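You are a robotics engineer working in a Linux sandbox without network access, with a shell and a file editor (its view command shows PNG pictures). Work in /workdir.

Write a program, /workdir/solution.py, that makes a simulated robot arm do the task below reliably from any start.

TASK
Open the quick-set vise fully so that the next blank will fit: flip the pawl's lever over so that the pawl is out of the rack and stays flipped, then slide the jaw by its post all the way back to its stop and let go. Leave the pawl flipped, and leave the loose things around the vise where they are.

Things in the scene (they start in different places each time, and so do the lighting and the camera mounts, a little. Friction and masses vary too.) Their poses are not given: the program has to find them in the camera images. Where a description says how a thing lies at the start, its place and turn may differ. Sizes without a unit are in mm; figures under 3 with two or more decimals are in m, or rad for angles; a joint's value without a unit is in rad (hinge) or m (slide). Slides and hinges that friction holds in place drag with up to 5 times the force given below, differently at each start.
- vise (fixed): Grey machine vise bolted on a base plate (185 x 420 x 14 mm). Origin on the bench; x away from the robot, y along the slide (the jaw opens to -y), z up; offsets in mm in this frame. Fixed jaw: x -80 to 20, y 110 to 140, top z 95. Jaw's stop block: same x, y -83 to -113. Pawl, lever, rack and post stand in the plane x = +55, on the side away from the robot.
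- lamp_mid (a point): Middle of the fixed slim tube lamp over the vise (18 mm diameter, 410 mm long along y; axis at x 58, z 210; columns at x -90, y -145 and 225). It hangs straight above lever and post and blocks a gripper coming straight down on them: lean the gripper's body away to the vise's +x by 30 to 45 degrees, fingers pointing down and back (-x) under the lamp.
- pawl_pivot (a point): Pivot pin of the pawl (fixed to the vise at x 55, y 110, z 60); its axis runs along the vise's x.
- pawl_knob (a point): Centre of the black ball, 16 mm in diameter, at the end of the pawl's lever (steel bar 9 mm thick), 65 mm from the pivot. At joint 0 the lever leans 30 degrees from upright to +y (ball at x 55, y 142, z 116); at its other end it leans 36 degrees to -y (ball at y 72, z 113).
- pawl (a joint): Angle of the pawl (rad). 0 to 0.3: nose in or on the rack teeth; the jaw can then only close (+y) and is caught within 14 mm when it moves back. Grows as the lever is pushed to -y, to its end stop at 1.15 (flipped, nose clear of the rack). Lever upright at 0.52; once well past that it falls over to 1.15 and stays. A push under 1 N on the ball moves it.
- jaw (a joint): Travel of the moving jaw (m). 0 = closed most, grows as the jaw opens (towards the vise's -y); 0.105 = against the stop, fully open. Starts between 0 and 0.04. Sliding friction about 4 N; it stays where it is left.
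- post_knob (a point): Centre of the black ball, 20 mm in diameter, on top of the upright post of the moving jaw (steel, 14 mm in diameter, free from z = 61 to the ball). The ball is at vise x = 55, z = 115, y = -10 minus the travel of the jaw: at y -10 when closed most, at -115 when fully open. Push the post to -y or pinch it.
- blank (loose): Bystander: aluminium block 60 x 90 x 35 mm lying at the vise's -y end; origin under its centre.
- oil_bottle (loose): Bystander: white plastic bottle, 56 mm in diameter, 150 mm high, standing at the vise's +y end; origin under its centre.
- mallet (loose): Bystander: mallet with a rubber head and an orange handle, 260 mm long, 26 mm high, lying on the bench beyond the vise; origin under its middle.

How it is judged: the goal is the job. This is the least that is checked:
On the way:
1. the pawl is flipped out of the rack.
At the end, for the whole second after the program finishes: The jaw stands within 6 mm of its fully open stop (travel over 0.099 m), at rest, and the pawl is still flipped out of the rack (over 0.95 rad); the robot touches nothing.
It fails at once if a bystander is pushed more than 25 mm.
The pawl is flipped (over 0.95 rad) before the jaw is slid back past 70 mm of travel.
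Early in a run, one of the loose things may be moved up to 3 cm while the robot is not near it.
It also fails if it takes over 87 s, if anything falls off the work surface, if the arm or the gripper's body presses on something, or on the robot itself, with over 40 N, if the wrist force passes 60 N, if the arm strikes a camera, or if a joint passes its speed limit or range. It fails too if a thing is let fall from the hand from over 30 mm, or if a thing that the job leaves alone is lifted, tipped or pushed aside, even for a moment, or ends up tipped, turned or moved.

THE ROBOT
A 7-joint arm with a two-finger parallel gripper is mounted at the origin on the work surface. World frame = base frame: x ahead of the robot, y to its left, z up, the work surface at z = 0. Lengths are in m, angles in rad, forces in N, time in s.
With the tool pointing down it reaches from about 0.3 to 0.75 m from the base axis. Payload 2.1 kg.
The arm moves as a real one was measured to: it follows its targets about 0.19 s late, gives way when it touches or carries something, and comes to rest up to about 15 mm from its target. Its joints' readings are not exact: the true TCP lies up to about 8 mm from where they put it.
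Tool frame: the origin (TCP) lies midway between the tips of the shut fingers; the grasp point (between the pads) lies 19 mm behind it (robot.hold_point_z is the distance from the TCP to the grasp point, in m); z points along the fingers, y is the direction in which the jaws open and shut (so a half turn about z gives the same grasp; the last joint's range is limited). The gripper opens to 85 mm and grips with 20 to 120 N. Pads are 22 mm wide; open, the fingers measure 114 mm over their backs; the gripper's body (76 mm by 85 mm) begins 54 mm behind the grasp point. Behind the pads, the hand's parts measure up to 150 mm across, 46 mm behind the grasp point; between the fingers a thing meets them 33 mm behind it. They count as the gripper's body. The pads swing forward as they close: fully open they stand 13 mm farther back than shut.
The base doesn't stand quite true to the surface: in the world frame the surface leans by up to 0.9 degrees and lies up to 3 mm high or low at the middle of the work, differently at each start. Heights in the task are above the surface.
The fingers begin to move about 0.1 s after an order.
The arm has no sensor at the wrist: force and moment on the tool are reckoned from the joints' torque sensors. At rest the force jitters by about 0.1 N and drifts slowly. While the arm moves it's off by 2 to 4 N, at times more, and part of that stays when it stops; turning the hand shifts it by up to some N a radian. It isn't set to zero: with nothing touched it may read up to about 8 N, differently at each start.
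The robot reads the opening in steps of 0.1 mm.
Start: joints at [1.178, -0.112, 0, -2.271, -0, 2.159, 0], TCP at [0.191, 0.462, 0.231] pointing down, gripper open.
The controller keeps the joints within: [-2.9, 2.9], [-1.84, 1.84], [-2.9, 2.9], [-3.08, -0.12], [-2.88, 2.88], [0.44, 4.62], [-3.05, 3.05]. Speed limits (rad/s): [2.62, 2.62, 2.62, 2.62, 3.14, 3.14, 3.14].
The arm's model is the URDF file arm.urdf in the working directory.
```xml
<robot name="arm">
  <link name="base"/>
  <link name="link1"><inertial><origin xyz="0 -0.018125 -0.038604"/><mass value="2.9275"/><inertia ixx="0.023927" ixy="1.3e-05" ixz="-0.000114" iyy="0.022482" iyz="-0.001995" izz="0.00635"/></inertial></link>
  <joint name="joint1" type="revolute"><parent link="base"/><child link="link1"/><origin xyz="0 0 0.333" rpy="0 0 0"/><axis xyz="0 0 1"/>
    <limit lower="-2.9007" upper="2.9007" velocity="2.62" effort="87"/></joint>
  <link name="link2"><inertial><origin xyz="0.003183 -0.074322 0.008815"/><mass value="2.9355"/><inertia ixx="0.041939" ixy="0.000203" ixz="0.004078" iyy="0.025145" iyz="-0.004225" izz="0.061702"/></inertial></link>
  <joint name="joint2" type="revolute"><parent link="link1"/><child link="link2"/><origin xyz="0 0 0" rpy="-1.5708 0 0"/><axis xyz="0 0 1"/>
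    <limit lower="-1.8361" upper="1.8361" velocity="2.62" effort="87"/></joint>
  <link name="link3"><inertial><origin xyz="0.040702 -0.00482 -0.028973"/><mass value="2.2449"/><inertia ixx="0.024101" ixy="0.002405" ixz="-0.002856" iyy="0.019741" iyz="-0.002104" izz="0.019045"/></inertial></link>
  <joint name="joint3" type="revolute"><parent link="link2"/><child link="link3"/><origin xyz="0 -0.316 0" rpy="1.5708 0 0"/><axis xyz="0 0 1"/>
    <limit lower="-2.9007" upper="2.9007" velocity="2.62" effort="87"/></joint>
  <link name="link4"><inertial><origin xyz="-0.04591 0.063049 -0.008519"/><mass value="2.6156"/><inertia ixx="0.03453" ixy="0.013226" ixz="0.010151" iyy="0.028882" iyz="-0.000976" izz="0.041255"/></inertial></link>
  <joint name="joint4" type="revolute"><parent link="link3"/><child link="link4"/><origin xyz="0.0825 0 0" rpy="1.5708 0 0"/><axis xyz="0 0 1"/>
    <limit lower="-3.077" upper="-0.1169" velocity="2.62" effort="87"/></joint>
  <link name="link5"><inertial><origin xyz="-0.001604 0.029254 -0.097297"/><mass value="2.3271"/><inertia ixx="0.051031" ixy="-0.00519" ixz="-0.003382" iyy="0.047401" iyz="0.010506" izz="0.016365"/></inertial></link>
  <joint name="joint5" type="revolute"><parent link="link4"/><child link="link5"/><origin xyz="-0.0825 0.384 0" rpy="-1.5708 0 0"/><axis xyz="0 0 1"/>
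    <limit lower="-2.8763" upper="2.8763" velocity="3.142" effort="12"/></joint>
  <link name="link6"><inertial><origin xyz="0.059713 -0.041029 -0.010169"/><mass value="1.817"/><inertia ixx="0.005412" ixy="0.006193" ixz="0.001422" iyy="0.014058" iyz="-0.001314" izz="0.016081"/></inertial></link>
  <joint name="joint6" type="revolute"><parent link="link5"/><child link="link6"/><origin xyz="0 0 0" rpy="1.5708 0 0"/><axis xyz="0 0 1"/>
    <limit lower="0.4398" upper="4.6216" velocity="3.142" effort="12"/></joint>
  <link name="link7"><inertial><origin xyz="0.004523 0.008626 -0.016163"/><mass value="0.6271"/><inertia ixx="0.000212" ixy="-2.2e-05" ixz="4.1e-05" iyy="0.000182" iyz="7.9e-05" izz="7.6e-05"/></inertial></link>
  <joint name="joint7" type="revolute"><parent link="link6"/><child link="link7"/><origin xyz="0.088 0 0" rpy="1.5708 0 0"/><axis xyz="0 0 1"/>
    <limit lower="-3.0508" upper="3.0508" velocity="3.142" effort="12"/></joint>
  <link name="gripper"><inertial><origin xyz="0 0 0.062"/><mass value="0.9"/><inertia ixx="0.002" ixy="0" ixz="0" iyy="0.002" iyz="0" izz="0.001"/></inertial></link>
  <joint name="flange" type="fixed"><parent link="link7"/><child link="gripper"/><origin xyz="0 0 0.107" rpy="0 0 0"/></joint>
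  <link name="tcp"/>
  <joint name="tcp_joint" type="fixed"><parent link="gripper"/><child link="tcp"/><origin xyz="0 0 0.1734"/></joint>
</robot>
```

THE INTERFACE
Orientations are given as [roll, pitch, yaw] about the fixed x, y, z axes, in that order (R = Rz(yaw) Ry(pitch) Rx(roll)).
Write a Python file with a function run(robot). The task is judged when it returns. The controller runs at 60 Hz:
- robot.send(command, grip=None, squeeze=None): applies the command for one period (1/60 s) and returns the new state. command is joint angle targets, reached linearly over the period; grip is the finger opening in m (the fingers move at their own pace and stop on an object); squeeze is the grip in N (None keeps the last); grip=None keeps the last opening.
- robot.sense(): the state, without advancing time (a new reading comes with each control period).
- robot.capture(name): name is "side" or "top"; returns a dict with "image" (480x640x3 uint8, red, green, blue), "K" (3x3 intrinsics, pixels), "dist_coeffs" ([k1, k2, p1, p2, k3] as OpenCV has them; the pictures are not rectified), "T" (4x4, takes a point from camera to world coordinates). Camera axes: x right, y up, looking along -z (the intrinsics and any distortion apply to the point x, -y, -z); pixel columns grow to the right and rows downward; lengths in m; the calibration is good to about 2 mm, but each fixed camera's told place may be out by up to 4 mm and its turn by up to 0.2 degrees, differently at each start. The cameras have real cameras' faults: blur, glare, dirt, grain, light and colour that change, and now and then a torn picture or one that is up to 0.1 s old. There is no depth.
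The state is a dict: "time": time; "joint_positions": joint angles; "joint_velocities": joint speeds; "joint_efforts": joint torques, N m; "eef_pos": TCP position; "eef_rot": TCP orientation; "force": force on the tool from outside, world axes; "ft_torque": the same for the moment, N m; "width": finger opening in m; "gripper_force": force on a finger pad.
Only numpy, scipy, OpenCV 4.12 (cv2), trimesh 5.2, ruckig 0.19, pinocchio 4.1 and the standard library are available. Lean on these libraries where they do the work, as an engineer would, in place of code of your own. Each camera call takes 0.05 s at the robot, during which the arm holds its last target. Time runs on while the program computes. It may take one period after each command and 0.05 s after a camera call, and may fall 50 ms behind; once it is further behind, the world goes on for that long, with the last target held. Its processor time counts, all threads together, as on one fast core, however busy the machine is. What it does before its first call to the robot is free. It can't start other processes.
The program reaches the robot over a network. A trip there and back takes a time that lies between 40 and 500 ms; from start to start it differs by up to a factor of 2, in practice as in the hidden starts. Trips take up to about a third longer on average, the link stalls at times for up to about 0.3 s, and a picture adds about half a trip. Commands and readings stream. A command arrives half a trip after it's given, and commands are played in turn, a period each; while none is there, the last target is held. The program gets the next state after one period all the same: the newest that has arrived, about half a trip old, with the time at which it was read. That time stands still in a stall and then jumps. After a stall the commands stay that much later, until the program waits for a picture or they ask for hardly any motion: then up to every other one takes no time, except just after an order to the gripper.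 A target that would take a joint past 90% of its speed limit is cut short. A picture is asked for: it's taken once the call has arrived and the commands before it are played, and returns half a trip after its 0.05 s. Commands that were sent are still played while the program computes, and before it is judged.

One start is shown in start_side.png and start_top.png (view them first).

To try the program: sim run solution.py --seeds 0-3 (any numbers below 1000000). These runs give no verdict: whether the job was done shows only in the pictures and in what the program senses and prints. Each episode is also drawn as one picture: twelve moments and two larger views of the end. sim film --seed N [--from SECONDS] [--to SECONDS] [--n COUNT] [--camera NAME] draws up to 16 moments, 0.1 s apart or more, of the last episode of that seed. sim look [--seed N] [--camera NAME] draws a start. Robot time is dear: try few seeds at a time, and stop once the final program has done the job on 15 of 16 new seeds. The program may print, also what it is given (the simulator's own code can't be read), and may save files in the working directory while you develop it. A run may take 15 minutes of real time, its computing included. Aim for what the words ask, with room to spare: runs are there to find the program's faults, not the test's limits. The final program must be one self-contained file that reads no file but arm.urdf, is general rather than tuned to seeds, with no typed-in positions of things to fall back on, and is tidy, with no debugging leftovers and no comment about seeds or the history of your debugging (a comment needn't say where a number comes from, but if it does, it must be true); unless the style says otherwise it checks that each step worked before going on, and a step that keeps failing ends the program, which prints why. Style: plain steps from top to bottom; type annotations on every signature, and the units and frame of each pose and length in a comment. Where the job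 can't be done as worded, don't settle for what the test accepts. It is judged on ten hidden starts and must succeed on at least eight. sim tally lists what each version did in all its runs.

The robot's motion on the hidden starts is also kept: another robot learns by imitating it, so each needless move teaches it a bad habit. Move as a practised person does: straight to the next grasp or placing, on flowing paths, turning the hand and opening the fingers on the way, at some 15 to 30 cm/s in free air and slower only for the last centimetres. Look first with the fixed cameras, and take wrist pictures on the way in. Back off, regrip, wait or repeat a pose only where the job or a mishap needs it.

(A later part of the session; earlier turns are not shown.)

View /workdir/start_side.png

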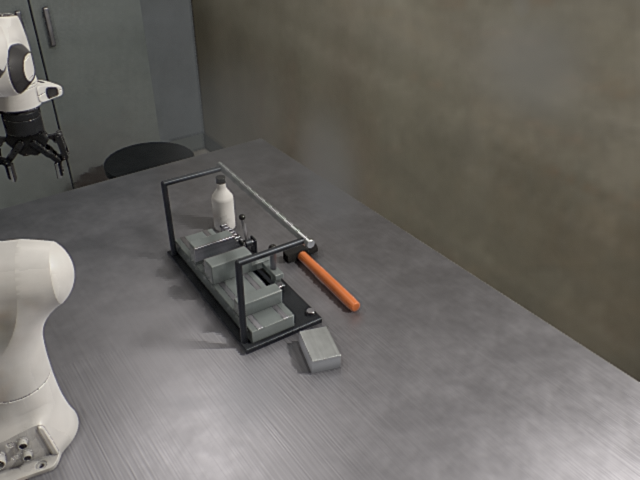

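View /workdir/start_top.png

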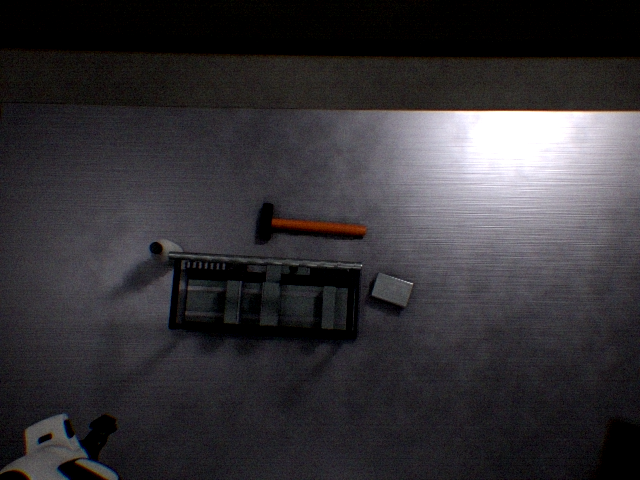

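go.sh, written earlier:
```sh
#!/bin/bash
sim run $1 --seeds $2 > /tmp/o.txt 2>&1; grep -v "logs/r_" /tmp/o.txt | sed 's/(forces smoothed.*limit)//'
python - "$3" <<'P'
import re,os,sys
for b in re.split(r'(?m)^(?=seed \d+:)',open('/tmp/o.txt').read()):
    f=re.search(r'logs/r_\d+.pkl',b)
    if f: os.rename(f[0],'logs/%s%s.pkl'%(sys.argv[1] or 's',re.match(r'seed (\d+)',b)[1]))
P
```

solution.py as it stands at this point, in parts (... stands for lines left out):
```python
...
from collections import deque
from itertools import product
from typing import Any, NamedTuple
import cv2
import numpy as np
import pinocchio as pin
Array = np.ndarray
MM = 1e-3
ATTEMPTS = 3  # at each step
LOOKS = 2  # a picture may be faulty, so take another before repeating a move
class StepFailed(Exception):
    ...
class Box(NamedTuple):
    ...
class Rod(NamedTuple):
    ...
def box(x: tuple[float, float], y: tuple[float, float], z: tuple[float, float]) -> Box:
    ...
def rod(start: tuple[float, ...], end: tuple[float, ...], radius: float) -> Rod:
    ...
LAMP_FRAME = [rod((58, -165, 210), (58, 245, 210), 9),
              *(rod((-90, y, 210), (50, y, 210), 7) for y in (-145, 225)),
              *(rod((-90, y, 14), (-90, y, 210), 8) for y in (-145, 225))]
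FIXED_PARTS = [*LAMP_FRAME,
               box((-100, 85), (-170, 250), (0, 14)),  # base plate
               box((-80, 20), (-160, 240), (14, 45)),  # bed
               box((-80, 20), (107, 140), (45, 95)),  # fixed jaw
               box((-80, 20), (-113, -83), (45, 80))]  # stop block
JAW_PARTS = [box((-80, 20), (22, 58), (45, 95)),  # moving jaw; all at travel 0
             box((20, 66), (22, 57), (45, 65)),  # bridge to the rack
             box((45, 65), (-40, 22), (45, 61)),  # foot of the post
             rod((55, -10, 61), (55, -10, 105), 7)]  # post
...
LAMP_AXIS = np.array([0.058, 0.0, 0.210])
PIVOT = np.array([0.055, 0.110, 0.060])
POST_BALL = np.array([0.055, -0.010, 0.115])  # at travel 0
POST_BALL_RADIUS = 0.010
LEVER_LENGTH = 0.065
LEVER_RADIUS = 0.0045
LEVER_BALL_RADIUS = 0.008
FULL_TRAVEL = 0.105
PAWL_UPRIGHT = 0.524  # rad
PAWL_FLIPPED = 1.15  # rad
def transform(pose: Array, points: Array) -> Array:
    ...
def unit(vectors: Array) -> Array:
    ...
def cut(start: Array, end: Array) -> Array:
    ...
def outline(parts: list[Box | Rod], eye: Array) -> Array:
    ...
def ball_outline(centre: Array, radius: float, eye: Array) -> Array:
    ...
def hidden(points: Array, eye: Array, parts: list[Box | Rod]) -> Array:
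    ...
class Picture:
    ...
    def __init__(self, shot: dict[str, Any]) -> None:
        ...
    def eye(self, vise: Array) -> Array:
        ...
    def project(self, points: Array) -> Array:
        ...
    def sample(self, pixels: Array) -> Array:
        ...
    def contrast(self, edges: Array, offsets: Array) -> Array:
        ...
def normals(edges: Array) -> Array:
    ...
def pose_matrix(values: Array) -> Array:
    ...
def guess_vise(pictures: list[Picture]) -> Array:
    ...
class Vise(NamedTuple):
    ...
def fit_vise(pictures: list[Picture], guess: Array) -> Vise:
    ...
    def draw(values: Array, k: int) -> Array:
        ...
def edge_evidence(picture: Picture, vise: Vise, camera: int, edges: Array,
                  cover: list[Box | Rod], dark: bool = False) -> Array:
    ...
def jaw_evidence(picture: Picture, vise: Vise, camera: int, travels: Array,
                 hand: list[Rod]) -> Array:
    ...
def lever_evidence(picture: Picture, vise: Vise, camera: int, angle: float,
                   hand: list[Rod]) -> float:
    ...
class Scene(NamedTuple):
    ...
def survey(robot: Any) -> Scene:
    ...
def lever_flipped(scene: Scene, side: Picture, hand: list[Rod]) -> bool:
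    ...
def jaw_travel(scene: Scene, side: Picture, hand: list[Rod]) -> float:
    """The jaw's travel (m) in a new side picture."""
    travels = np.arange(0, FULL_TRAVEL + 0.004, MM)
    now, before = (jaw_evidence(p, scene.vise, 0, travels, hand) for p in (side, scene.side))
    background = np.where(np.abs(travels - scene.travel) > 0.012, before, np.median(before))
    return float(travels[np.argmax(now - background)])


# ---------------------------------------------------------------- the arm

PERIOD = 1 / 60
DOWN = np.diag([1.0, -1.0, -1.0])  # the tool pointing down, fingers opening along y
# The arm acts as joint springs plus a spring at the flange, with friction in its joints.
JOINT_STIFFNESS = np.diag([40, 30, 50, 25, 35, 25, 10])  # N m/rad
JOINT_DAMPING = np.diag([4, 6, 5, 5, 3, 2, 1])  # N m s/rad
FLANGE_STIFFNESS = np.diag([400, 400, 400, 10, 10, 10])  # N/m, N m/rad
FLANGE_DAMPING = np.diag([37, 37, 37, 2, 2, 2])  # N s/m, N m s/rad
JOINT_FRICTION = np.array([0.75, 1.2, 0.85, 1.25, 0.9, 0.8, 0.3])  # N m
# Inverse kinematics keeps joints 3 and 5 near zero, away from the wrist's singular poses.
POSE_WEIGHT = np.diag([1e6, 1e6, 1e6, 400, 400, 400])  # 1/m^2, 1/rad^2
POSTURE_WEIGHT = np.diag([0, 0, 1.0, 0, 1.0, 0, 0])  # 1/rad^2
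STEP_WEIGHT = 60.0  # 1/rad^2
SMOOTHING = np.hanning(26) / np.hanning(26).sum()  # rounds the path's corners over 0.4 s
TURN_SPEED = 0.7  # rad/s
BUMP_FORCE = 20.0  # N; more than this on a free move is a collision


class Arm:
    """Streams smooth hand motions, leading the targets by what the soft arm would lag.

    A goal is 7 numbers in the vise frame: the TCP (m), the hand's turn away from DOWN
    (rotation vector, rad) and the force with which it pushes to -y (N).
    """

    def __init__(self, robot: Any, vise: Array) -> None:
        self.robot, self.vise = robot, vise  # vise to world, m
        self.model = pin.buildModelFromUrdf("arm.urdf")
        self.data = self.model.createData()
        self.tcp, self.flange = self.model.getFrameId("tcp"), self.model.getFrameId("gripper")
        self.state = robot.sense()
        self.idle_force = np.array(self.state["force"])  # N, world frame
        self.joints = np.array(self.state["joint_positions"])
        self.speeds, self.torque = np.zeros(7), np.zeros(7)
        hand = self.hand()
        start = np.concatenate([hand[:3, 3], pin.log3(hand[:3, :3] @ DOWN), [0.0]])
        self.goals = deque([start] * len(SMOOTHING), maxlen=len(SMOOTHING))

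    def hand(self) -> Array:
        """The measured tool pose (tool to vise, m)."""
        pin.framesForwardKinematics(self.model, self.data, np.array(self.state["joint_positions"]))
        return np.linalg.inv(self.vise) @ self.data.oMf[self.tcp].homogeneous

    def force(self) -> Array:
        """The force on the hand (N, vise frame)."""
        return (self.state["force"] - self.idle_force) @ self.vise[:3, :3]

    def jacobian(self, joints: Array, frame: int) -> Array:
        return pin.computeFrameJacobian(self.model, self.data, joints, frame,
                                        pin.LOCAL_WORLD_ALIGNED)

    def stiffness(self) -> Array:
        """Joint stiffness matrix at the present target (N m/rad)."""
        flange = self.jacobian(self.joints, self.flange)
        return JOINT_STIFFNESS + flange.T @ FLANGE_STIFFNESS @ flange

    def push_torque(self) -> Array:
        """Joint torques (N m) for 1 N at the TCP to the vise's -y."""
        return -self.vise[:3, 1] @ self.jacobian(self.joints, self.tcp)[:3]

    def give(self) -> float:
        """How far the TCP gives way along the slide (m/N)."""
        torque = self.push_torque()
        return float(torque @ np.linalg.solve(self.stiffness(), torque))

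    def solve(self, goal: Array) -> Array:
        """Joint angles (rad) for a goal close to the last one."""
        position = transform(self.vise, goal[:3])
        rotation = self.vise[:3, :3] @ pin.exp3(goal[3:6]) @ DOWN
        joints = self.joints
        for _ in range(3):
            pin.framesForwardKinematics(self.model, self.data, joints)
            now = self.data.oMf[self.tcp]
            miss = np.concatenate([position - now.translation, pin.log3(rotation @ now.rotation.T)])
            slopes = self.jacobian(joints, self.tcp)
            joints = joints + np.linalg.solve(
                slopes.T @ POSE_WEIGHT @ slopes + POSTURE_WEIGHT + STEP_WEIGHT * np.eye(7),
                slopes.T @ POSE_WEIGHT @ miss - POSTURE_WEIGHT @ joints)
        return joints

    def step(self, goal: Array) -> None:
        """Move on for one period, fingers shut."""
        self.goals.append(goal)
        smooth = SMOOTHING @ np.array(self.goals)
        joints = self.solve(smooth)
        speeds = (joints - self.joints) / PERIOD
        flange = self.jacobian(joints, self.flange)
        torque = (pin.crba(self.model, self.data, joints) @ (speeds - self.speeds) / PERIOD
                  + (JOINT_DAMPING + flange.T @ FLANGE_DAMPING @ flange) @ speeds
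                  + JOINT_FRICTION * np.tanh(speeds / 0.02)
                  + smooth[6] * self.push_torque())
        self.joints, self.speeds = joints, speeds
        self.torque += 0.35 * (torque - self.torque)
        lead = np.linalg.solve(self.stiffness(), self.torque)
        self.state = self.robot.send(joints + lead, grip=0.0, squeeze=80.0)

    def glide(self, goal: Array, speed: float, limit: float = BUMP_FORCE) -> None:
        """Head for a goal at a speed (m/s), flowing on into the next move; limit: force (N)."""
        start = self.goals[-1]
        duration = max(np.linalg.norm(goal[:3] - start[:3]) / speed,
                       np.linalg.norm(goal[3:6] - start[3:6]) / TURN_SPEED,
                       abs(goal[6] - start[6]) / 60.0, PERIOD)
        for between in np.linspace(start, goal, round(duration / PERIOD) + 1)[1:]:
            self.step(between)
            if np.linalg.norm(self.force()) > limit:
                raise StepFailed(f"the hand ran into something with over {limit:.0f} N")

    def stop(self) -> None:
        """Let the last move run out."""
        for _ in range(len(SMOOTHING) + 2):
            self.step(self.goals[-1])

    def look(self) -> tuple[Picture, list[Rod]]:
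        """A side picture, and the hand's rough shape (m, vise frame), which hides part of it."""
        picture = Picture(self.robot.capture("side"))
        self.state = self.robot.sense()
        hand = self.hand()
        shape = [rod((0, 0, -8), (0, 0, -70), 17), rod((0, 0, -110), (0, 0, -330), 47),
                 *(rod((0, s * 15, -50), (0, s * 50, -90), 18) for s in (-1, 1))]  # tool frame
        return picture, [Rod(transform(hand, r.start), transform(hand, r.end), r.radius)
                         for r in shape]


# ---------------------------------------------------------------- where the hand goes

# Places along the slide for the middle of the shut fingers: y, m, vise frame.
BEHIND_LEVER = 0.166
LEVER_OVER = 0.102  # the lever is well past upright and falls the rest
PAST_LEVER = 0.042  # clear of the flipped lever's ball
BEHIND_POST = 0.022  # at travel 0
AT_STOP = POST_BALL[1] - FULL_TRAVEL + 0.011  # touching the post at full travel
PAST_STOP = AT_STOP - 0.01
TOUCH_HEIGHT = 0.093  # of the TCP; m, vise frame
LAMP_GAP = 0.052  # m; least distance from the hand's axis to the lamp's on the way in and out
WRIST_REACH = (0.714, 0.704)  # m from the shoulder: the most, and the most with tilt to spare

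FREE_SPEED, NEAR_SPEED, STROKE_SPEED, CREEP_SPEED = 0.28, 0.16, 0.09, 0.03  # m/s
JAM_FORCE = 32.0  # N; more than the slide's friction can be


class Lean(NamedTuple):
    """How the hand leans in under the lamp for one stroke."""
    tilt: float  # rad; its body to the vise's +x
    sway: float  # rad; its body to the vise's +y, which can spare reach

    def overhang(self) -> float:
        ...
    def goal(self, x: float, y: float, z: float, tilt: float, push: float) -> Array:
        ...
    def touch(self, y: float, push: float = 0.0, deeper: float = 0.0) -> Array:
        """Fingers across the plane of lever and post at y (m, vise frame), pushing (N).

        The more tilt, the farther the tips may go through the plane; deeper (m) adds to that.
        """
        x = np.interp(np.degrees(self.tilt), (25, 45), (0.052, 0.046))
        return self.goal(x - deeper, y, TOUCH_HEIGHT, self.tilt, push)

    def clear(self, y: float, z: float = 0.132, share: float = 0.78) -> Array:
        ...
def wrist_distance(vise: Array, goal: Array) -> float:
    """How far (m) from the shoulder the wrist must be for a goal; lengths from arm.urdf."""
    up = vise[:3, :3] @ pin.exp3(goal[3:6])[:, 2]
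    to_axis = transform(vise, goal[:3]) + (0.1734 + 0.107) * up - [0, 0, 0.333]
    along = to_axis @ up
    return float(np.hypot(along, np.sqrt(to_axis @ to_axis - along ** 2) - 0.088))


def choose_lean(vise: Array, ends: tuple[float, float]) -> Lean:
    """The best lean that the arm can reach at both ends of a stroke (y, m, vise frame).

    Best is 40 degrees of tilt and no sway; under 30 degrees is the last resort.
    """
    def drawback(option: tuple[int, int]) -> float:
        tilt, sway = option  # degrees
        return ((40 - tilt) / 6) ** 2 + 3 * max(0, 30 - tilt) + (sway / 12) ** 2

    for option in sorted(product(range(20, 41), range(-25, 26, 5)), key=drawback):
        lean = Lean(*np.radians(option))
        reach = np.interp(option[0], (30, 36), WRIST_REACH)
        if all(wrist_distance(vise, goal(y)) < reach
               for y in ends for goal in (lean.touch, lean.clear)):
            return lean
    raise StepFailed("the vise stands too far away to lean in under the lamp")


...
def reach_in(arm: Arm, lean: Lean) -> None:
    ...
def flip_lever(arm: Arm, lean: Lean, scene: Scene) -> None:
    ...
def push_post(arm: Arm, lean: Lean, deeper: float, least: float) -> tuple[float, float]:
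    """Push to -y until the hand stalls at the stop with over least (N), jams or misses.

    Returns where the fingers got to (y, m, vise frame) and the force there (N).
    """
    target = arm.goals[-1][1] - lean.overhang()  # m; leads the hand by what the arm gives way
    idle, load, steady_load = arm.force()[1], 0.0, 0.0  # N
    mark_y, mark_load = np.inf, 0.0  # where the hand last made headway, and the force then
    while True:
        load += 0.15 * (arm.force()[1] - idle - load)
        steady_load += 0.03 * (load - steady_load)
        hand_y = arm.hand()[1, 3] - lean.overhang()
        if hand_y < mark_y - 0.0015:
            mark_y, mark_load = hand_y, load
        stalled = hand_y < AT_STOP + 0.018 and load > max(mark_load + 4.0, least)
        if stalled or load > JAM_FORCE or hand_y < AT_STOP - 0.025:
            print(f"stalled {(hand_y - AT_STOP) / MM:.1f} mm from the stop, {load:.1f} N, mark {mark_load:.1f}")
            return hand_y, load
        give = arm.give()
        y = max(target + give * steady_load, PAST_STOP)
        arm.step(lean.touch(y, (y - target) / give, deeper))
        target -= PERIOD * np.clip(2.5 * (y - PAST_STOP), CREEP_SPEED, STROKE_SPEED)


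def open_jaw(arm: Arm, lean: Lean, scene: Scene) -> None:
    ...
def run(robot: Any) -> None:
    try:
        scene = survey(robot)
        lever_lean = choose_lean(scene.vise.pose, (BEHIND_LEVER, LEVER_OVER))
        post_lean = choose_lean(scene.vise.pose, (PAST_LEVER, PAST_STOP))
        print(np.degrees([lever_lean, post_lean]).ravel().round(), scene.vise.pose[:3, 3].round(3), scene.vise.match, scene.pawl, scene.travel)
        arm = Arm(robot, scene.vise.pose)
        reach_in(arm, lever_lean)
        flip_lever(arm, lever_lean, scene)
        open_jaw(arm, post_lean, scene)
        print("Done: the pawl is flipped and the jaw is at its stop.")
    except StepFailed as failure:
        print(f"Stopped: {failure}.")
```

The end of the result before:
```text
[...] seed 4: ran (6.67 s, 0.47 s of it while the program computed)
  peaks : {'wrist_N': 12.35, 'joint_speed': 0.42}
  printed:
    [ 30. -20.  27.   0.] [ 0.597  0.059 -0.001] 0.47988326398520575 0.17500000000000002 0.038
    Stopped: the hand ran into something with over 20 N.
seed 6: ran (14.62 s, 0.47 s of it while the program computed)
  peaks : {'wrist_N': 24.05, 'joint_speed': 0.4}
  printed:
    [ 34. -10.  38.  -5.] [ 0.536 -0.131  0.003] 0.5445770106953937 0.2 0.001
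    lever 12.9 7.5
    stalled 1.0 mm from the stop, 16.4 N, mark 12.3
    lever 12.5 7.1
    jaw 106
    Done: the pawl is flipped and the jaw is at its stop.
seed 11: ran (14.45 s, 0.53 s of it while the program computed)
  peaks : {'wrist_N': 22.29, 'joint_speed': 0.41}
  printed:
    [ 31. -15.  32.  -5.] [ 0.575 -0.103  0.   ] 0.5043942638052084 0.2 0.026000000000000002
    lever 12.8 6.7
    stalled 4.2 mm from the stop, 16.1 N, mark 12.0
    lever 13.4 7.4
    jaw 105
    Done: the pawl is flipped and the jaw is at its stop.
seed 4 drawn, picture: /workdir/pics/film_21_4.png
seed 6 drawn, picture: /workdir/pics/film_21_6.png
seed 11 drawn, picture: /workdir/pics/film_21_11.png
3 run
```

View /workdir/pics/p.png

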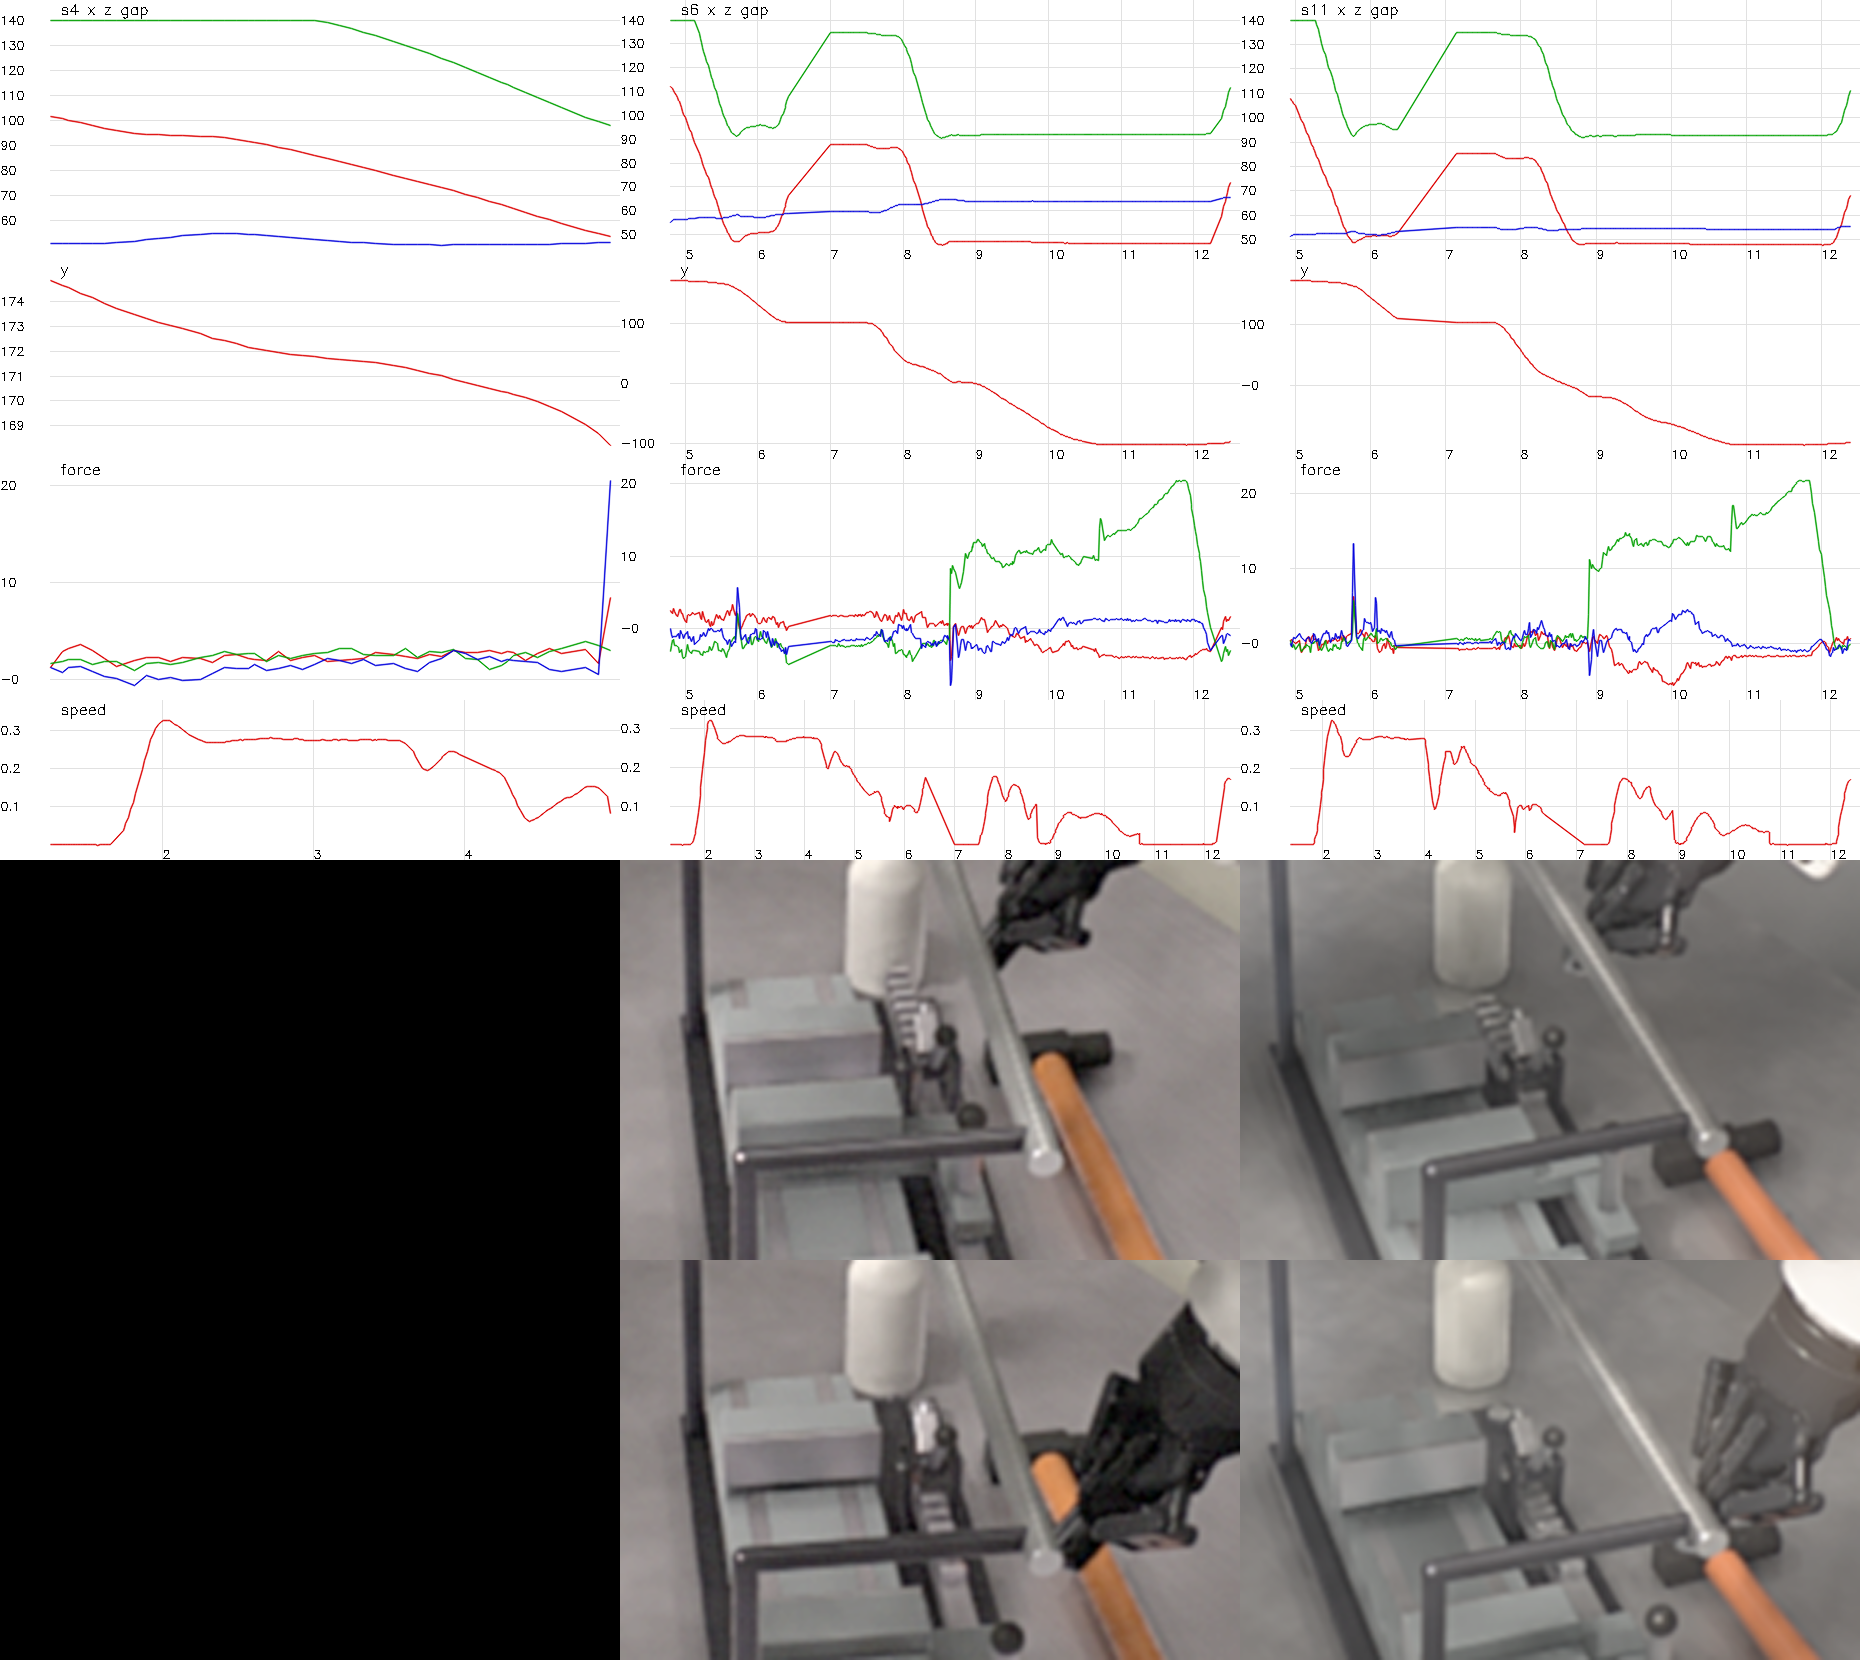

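```bash
cd /workdir; python - <<'E'
s=open('solution.py').read()
def rep(a,b):
    global s
    assert a in s,a
    s=s.replace(a,b)
rep("TOUCH_HEIGHT = 0.093  # of the TCP; m, vise frame","# Heights of the TCP at which the pads, not the links behind them, meet the balls: m, vise frame.\nLEVER_HEIGHT, POST_HEIGHT = 0.106, 0.098")
rep("which can spare reach\n","which can spare reach\n    height: float  # of the TCP; m, vise frame\n")
rep("self.goal(x - deeper, y, TOUCH_HEIGHT,","self.goal(x - deeper, y, self.height,")
rep("def choose_lean(vise: Array, ends: tuple[float, float])","def choose_lean(vise: Array, height: float, ends: tuple[float, float])")
rep('"""The best lean that the arm can reach at both ends of a stroke (y, m, vise frame).','"""The best lean within reach for a stroke at a height between two y (m, vise frame).')
rep("Lean(*np.radians(option))","Lean(*np.radians(option), height)")
rep("range(-25, 26, 5)","range(-20, 21, 5)")
rep("scene.vise.pose, (BEHIND_LEVER","scene.vise.pose, LEVER_HEIGHT, (BEHIND_LEVER")
rep("scene.vise.pose, (PAST_LEVER","scene.vise.pose, POST_HEIGHT, (PAST_LEVER")
rep("np.degrees([lever_lean, post_lean])","np.degrees([lever_lean[:2], post_lean[:2]])")
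rep("LEVER_OVER = 0.102","LEVER_OVER = 0.100")
rep("BEHIND_LEVER = 0.166","BEHIND_LEVER = 0.170")
rep("0.28, 0.16, 0.09, 0.03 ","0.28, 0.16, 0.09, 0.04 ")
rep('''    def force(self) -> Array:
        """The force on the hand (N, vise frame)."""
        return (self.state["force"] - self.idle_force) @ self.vise[:3, :3]

''','')
rep('''  # N, world frame
''','''  # N, world frame
        self.force = np.zeros(3)  # on the hand, smoothed; N, vise frame
''')
rep('''squeeze=80.0)
''','''squeeze=80.0)
        force = (self.state["force"] - self.idle_force) @ self.vise[:3, :3]
        self.force += 0.15 * (force - self.force)
''')
rep("np.linalg.norm(self.force())","np.linalg.norm(self.force)")
rep("idle, load, steady_load = arm.force()[1], 0.0, 0.0  # N","idle, steady_load = arm.force[1], 0.0  # N")
rep("load += 0.15 * (arm.force()[1] - idle - load)","load = arm.force[1] - idle")
rep("mark_load + 4.0","mark_load + 3.5")
open('solution.py','w').write(s)
t=open('dev/offline.py').read().replace("V,(PAST","V,POST_HEIGHT,(PAST").replace("V,(BEHIND","V,LEVER_HEIGHT,(BEHIND").replace("p[2]<.11 ","p[2]<.115 ");open('dev/offline.py','w').write(t)
E
OMP_NUM_THREADS=1 python dev/offline.py | cut -c1-190; dev/go.sh dev/logged.py 4,8,11; python dev/show.py s4 s8 s11
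```

View /workdir/pics/p.png

```text
0 [ 0.4  -0.16] -20 [40.  0. 40.  0.] T 10.6 F 32 tr 105 {'lamp': 28, 'frame': 39, 'jaw': 25, 'brk': 24, 'bottle': 39, 'arm': 119, 'fball': 24} v 0.83 cv 0.87 q4 -1.58 q6 1.51-2.16 xz err [4
1 [ 0.56 -0.01] 8 [37. -5. 34.  5.] T 8.8 F 12 tr 105 {'lamp': 17, 'frame': 32, 'jaw': 24, 'brk': 25, 'bottle': 47, 'arm': 106, 'fball': 20} v 0.98 cv 1.30 q4 -0.87 q6 1.26-2.16 xz err [3. 3
2 [ 0.45 -0.08] 4 [40.  0. 40.  0.] T 9.7 F 24 tr 105 {'lamp': 27, 'frame': 39, 'jaw': 25, 'brk': 24, 'bottle': 38, 'arm': 118, 'fball': 22} v 0.86 cv 0.93 q4 -1.41 q6 1.49-2.16 xz err [4. 4
3 [ 0.45 -0.01] -12 [40.  0. 40.  0.] T 10.4 F 32 tr 105 {'lamp': 28, 'frame': 39, 'jaw': 25, 'brk': 24, 'bottle': 39, 'arm': 120, 'fball': 23} v 0.83 cv 1.00 q4 -1.39 q6 1.47-2.16 xz err [4
4 [0.6  0.06] 4 [ 30. -20.  27.   0.] T 9.3 F 14 tr 105 {'lamp': 3, 'frame': 18, 'jaw': 22, 'brk': 24, 'bottle': 71, 'arm': 87, 'fball': 19} v 1.11 cv 1.30 q4 -0.75 q6 1.40-2.16 xz err [5. 3
5 [ 0.55 -0.05] 5 [39.  0. 35.  5.] T 9.8 F 23 tr 105 {'lamp': 19, 'frame': 33, 'jaw': 25, 'brk': 24, 'bottle': 39, 'arm': 107, 'fball': 20} v 0.98 cv 1.24 q4 -0.93 q6 1.24-2.16 xz err [3. 4
6 [ 0.53 -0.13] -27 [ 34. -10.  37.   0.] T 10.9 F 32 tr 105 {'lamp': 14, 'frame': 37, 'jaw': 24, 'brk': 24, 'bottle': 56, 'arm': 107, 'fball': 19} v 1.06 cv 1.43 q4 -0.90 q6 1.31-2.16 xz er
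7 [ 0.44 -0.05] -13 [40.  0. 40.  0.] T 8.9 F 12 tr 105 {'lamp': 28, 'frame': 38, 'jaw': 25, 'brk': 24, 'bottle': 39, 'arm': 120, 'fball': 23} v 0.84 cv 0.90 q4 -1.45 q6 1.49-2.16 xz err [4.
8 [ 0.58 -0.03] -6 [ 33. -15.  32.   0.] T 9.9 F 23 tr 105 {'lamp': 10, 'frame': 26, 'jaw': 23, 'brk': 24, 'bottle': 64, 'arm': 100, 'fball': 18} v 1.05 cv 1.18 q4 -0.84 q6 1.34-2.16 xz err 
9 [ 0.5  -0.01] 39 [40.  0. 40.  0.] T 9.9 F 32 tr 105 {'lamp': 27, 'frame': 39, 'jaw': 25, 'brk': 24, 'bottle': 38, 'arm': 111, 'fball': 22} v 0.86 cv 0.94 q4 -1.13 q6 1.46-2.16 xz err [5. 
10 [0.48 0.  ] -12 [40.  0. 40.  0.] T 9.3 F 16 tr 105 {'lamp': 28, 'frame': 39, 'jaw': 25, 'brk': 24, 'bottle': 39, 'arm': 116, 'fball': 23} v 0.87 cv 1.20 q4 -1.13 q6 1.36-2.16 xz err [4. 
11 [ 0.58 -0.1 ] -19 [ 31. -15.  32.  -5.] T 10.3 F 23 tr 105 {'lamp': 8, 'frame': 25, 'jaw': 23, 'brk': 24, 'bottle': 65, 'arm': 97, 'fball': 18} v 1.12 cv 1.27 q4 -0.78 q6 1.36-2.16 xz err
100 the vise stands too far away to lean in under the lamp
101 [0.6  0.06] -34 [ 30. -20.  38. -10.] T 10.7 F 24 tr 105 {'lamp': 3, 'frame': 33, 'jaw': 23, 'brk': 23, 'bottle': 69, 'arm': 75, 'fball': 19} v 1.07 cv 2.19 q4 -0.72 q6 1.49-2.16 xz err 
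102 [ 0.6  -0.16] 29 [40.  0. 35. 20.] T 10.7 F 33 tr 105 {'lamp': 10, 'frame': 39, 'jaw': 25, 'brk': 24, 'bottle': 39, 'arm': 60, 'fball': 14} v 0.83 cv 1.45 q4 -0.88 q6 1.39-2.16 xz err [ 
103 [0.6  0.06] 40 [40.  0. 32. 15.] T 8.8 F 16 tr 105 {'lamp': 8, 'frame': 35, 'jaw': 25, 'brk': 24, 'bottle': 38, 'arm': 75, 'fball': 19} v 0.97 cv 1.53 q4 -0.83 q6 1.30-2.16 xz err [4. 3.
104 [0.38 0.  ] 0 [40.  0. 40.  0.] T 9.6 F 24 tr 105 {'lamp': 28, 'frame': 38, 'jaw': 25, 'brk': 24, 'bottle': 39, 'arm': 120, 'fball': 24} v 0.86 cv 0.96 q4 -1.82 q6 1.62-2.16 xz err [4. 3
105 [0.38 0.08] -34 [40.  0. 40.  0.] T 10.8 F 33 tr 105 {'lamp': 28, 'frame': 39, 'jaw': 25, 'brk': 24, 'bottle': 38, 'arm': 119, 'fball': 22} v 0.66 cv 1.05 q4 -1.67 q6 1.71-2.16 xz err [6
106 [ 0.38 -0.18] 40 [40.  0. 40.  0.] T 8.8 F 14 tr 105 {'lamp': 27, 'frame': 39, 'jaw': 25, 'brk': 25, 'bottle': 38, 'arm': 118, 'fball': 23} v 0.96 cv 1.11 q4 -1.83 q6 1.85-2.16 xz err [6
107 [ 0.52 -0.16] 40 [40.  0. 40.  0.] T 9.8 F 25 tr 105 {'lamp': 27, 'frame': 39, 'jaw': 25, 'brk': 24, 'bottle': 39, 'arm': 105, 'fball': 23} v 0.78 cv 0.90 q4 -0.98 q6 1.50-2.16 xz err [5
108 [0.52 0.08] -34 [36. -5. 40.  0.] T 10.9 F 32 tr 105 {'lamp': 19, 'frame': 36, 'jaw': 24, 'brk': 24, 'bottle': 48, 'arm': 108, 'fball': 20} v 0.90 cv 1.57 q4 -0.92 q6 1.52-2.16 xz err [5
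seed 4: ran (12.93 s, 0.52 s of it while the program computed)
  peaks : {'wrist_N': 19.24, 'joint_speed': 0.42}
  printed:
    [ 30. -20.  27.   0.] [ 0.597  0.059 -0.001] 0.47988326398520575 0.17500000000000002 0.038
    lever 17.3 8.9
    stalled 1.8 mm from the stop, 12.4 N, mark 8.8
    lever 16.6 8.2
    jaw 106
    Done: the pawl is flipped and the jaw is at its stop.
seed 8: ran (14.37 s, 0.52 s of it while the program computed)
  peaks : {'wrist_N': 24.64, 'joint_speed': 0.4}
  printed:
    [ 33. -15.  32.   0.] [ 0.575 -0.031 -0.001] 0.5093942358900683 0.2 0.008
    lever 13.1 7.5
    stalled 6.7 mm from the stop, 17.3 N, mark 13.7
    lever 13.0 7.4
    jaw 107
    Done: the pawl is flipped and the jaw is at its stop.
seed 11: ran (14.16 s, 0.53 s of it while the program computed)
  peaks : {'wrist_N': 23.76, 'joint_speed': 0.4}
  printed:
    [ 31. -15.  32.  -5.] [ 0.575 -0.103  0.   ] 0.5043942638052084 0.2 0.026000000000000002
    lever 12.8 6.7
    stalled 3.7 mm from the stop, 17.1 N, mark 13.6
    lever 13.4 7.3
    jaw 106
    Done: the pawl is flipped and the jaw is at its stop.
seed 4 drawn, picture: /workdir/pics/film_24_4.png
seed 8 drawn, picture: /workdir/pics/film_24_8.png
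seed 11 drawn, picture: /workdir/pics/film_24_11.png
3 run
```

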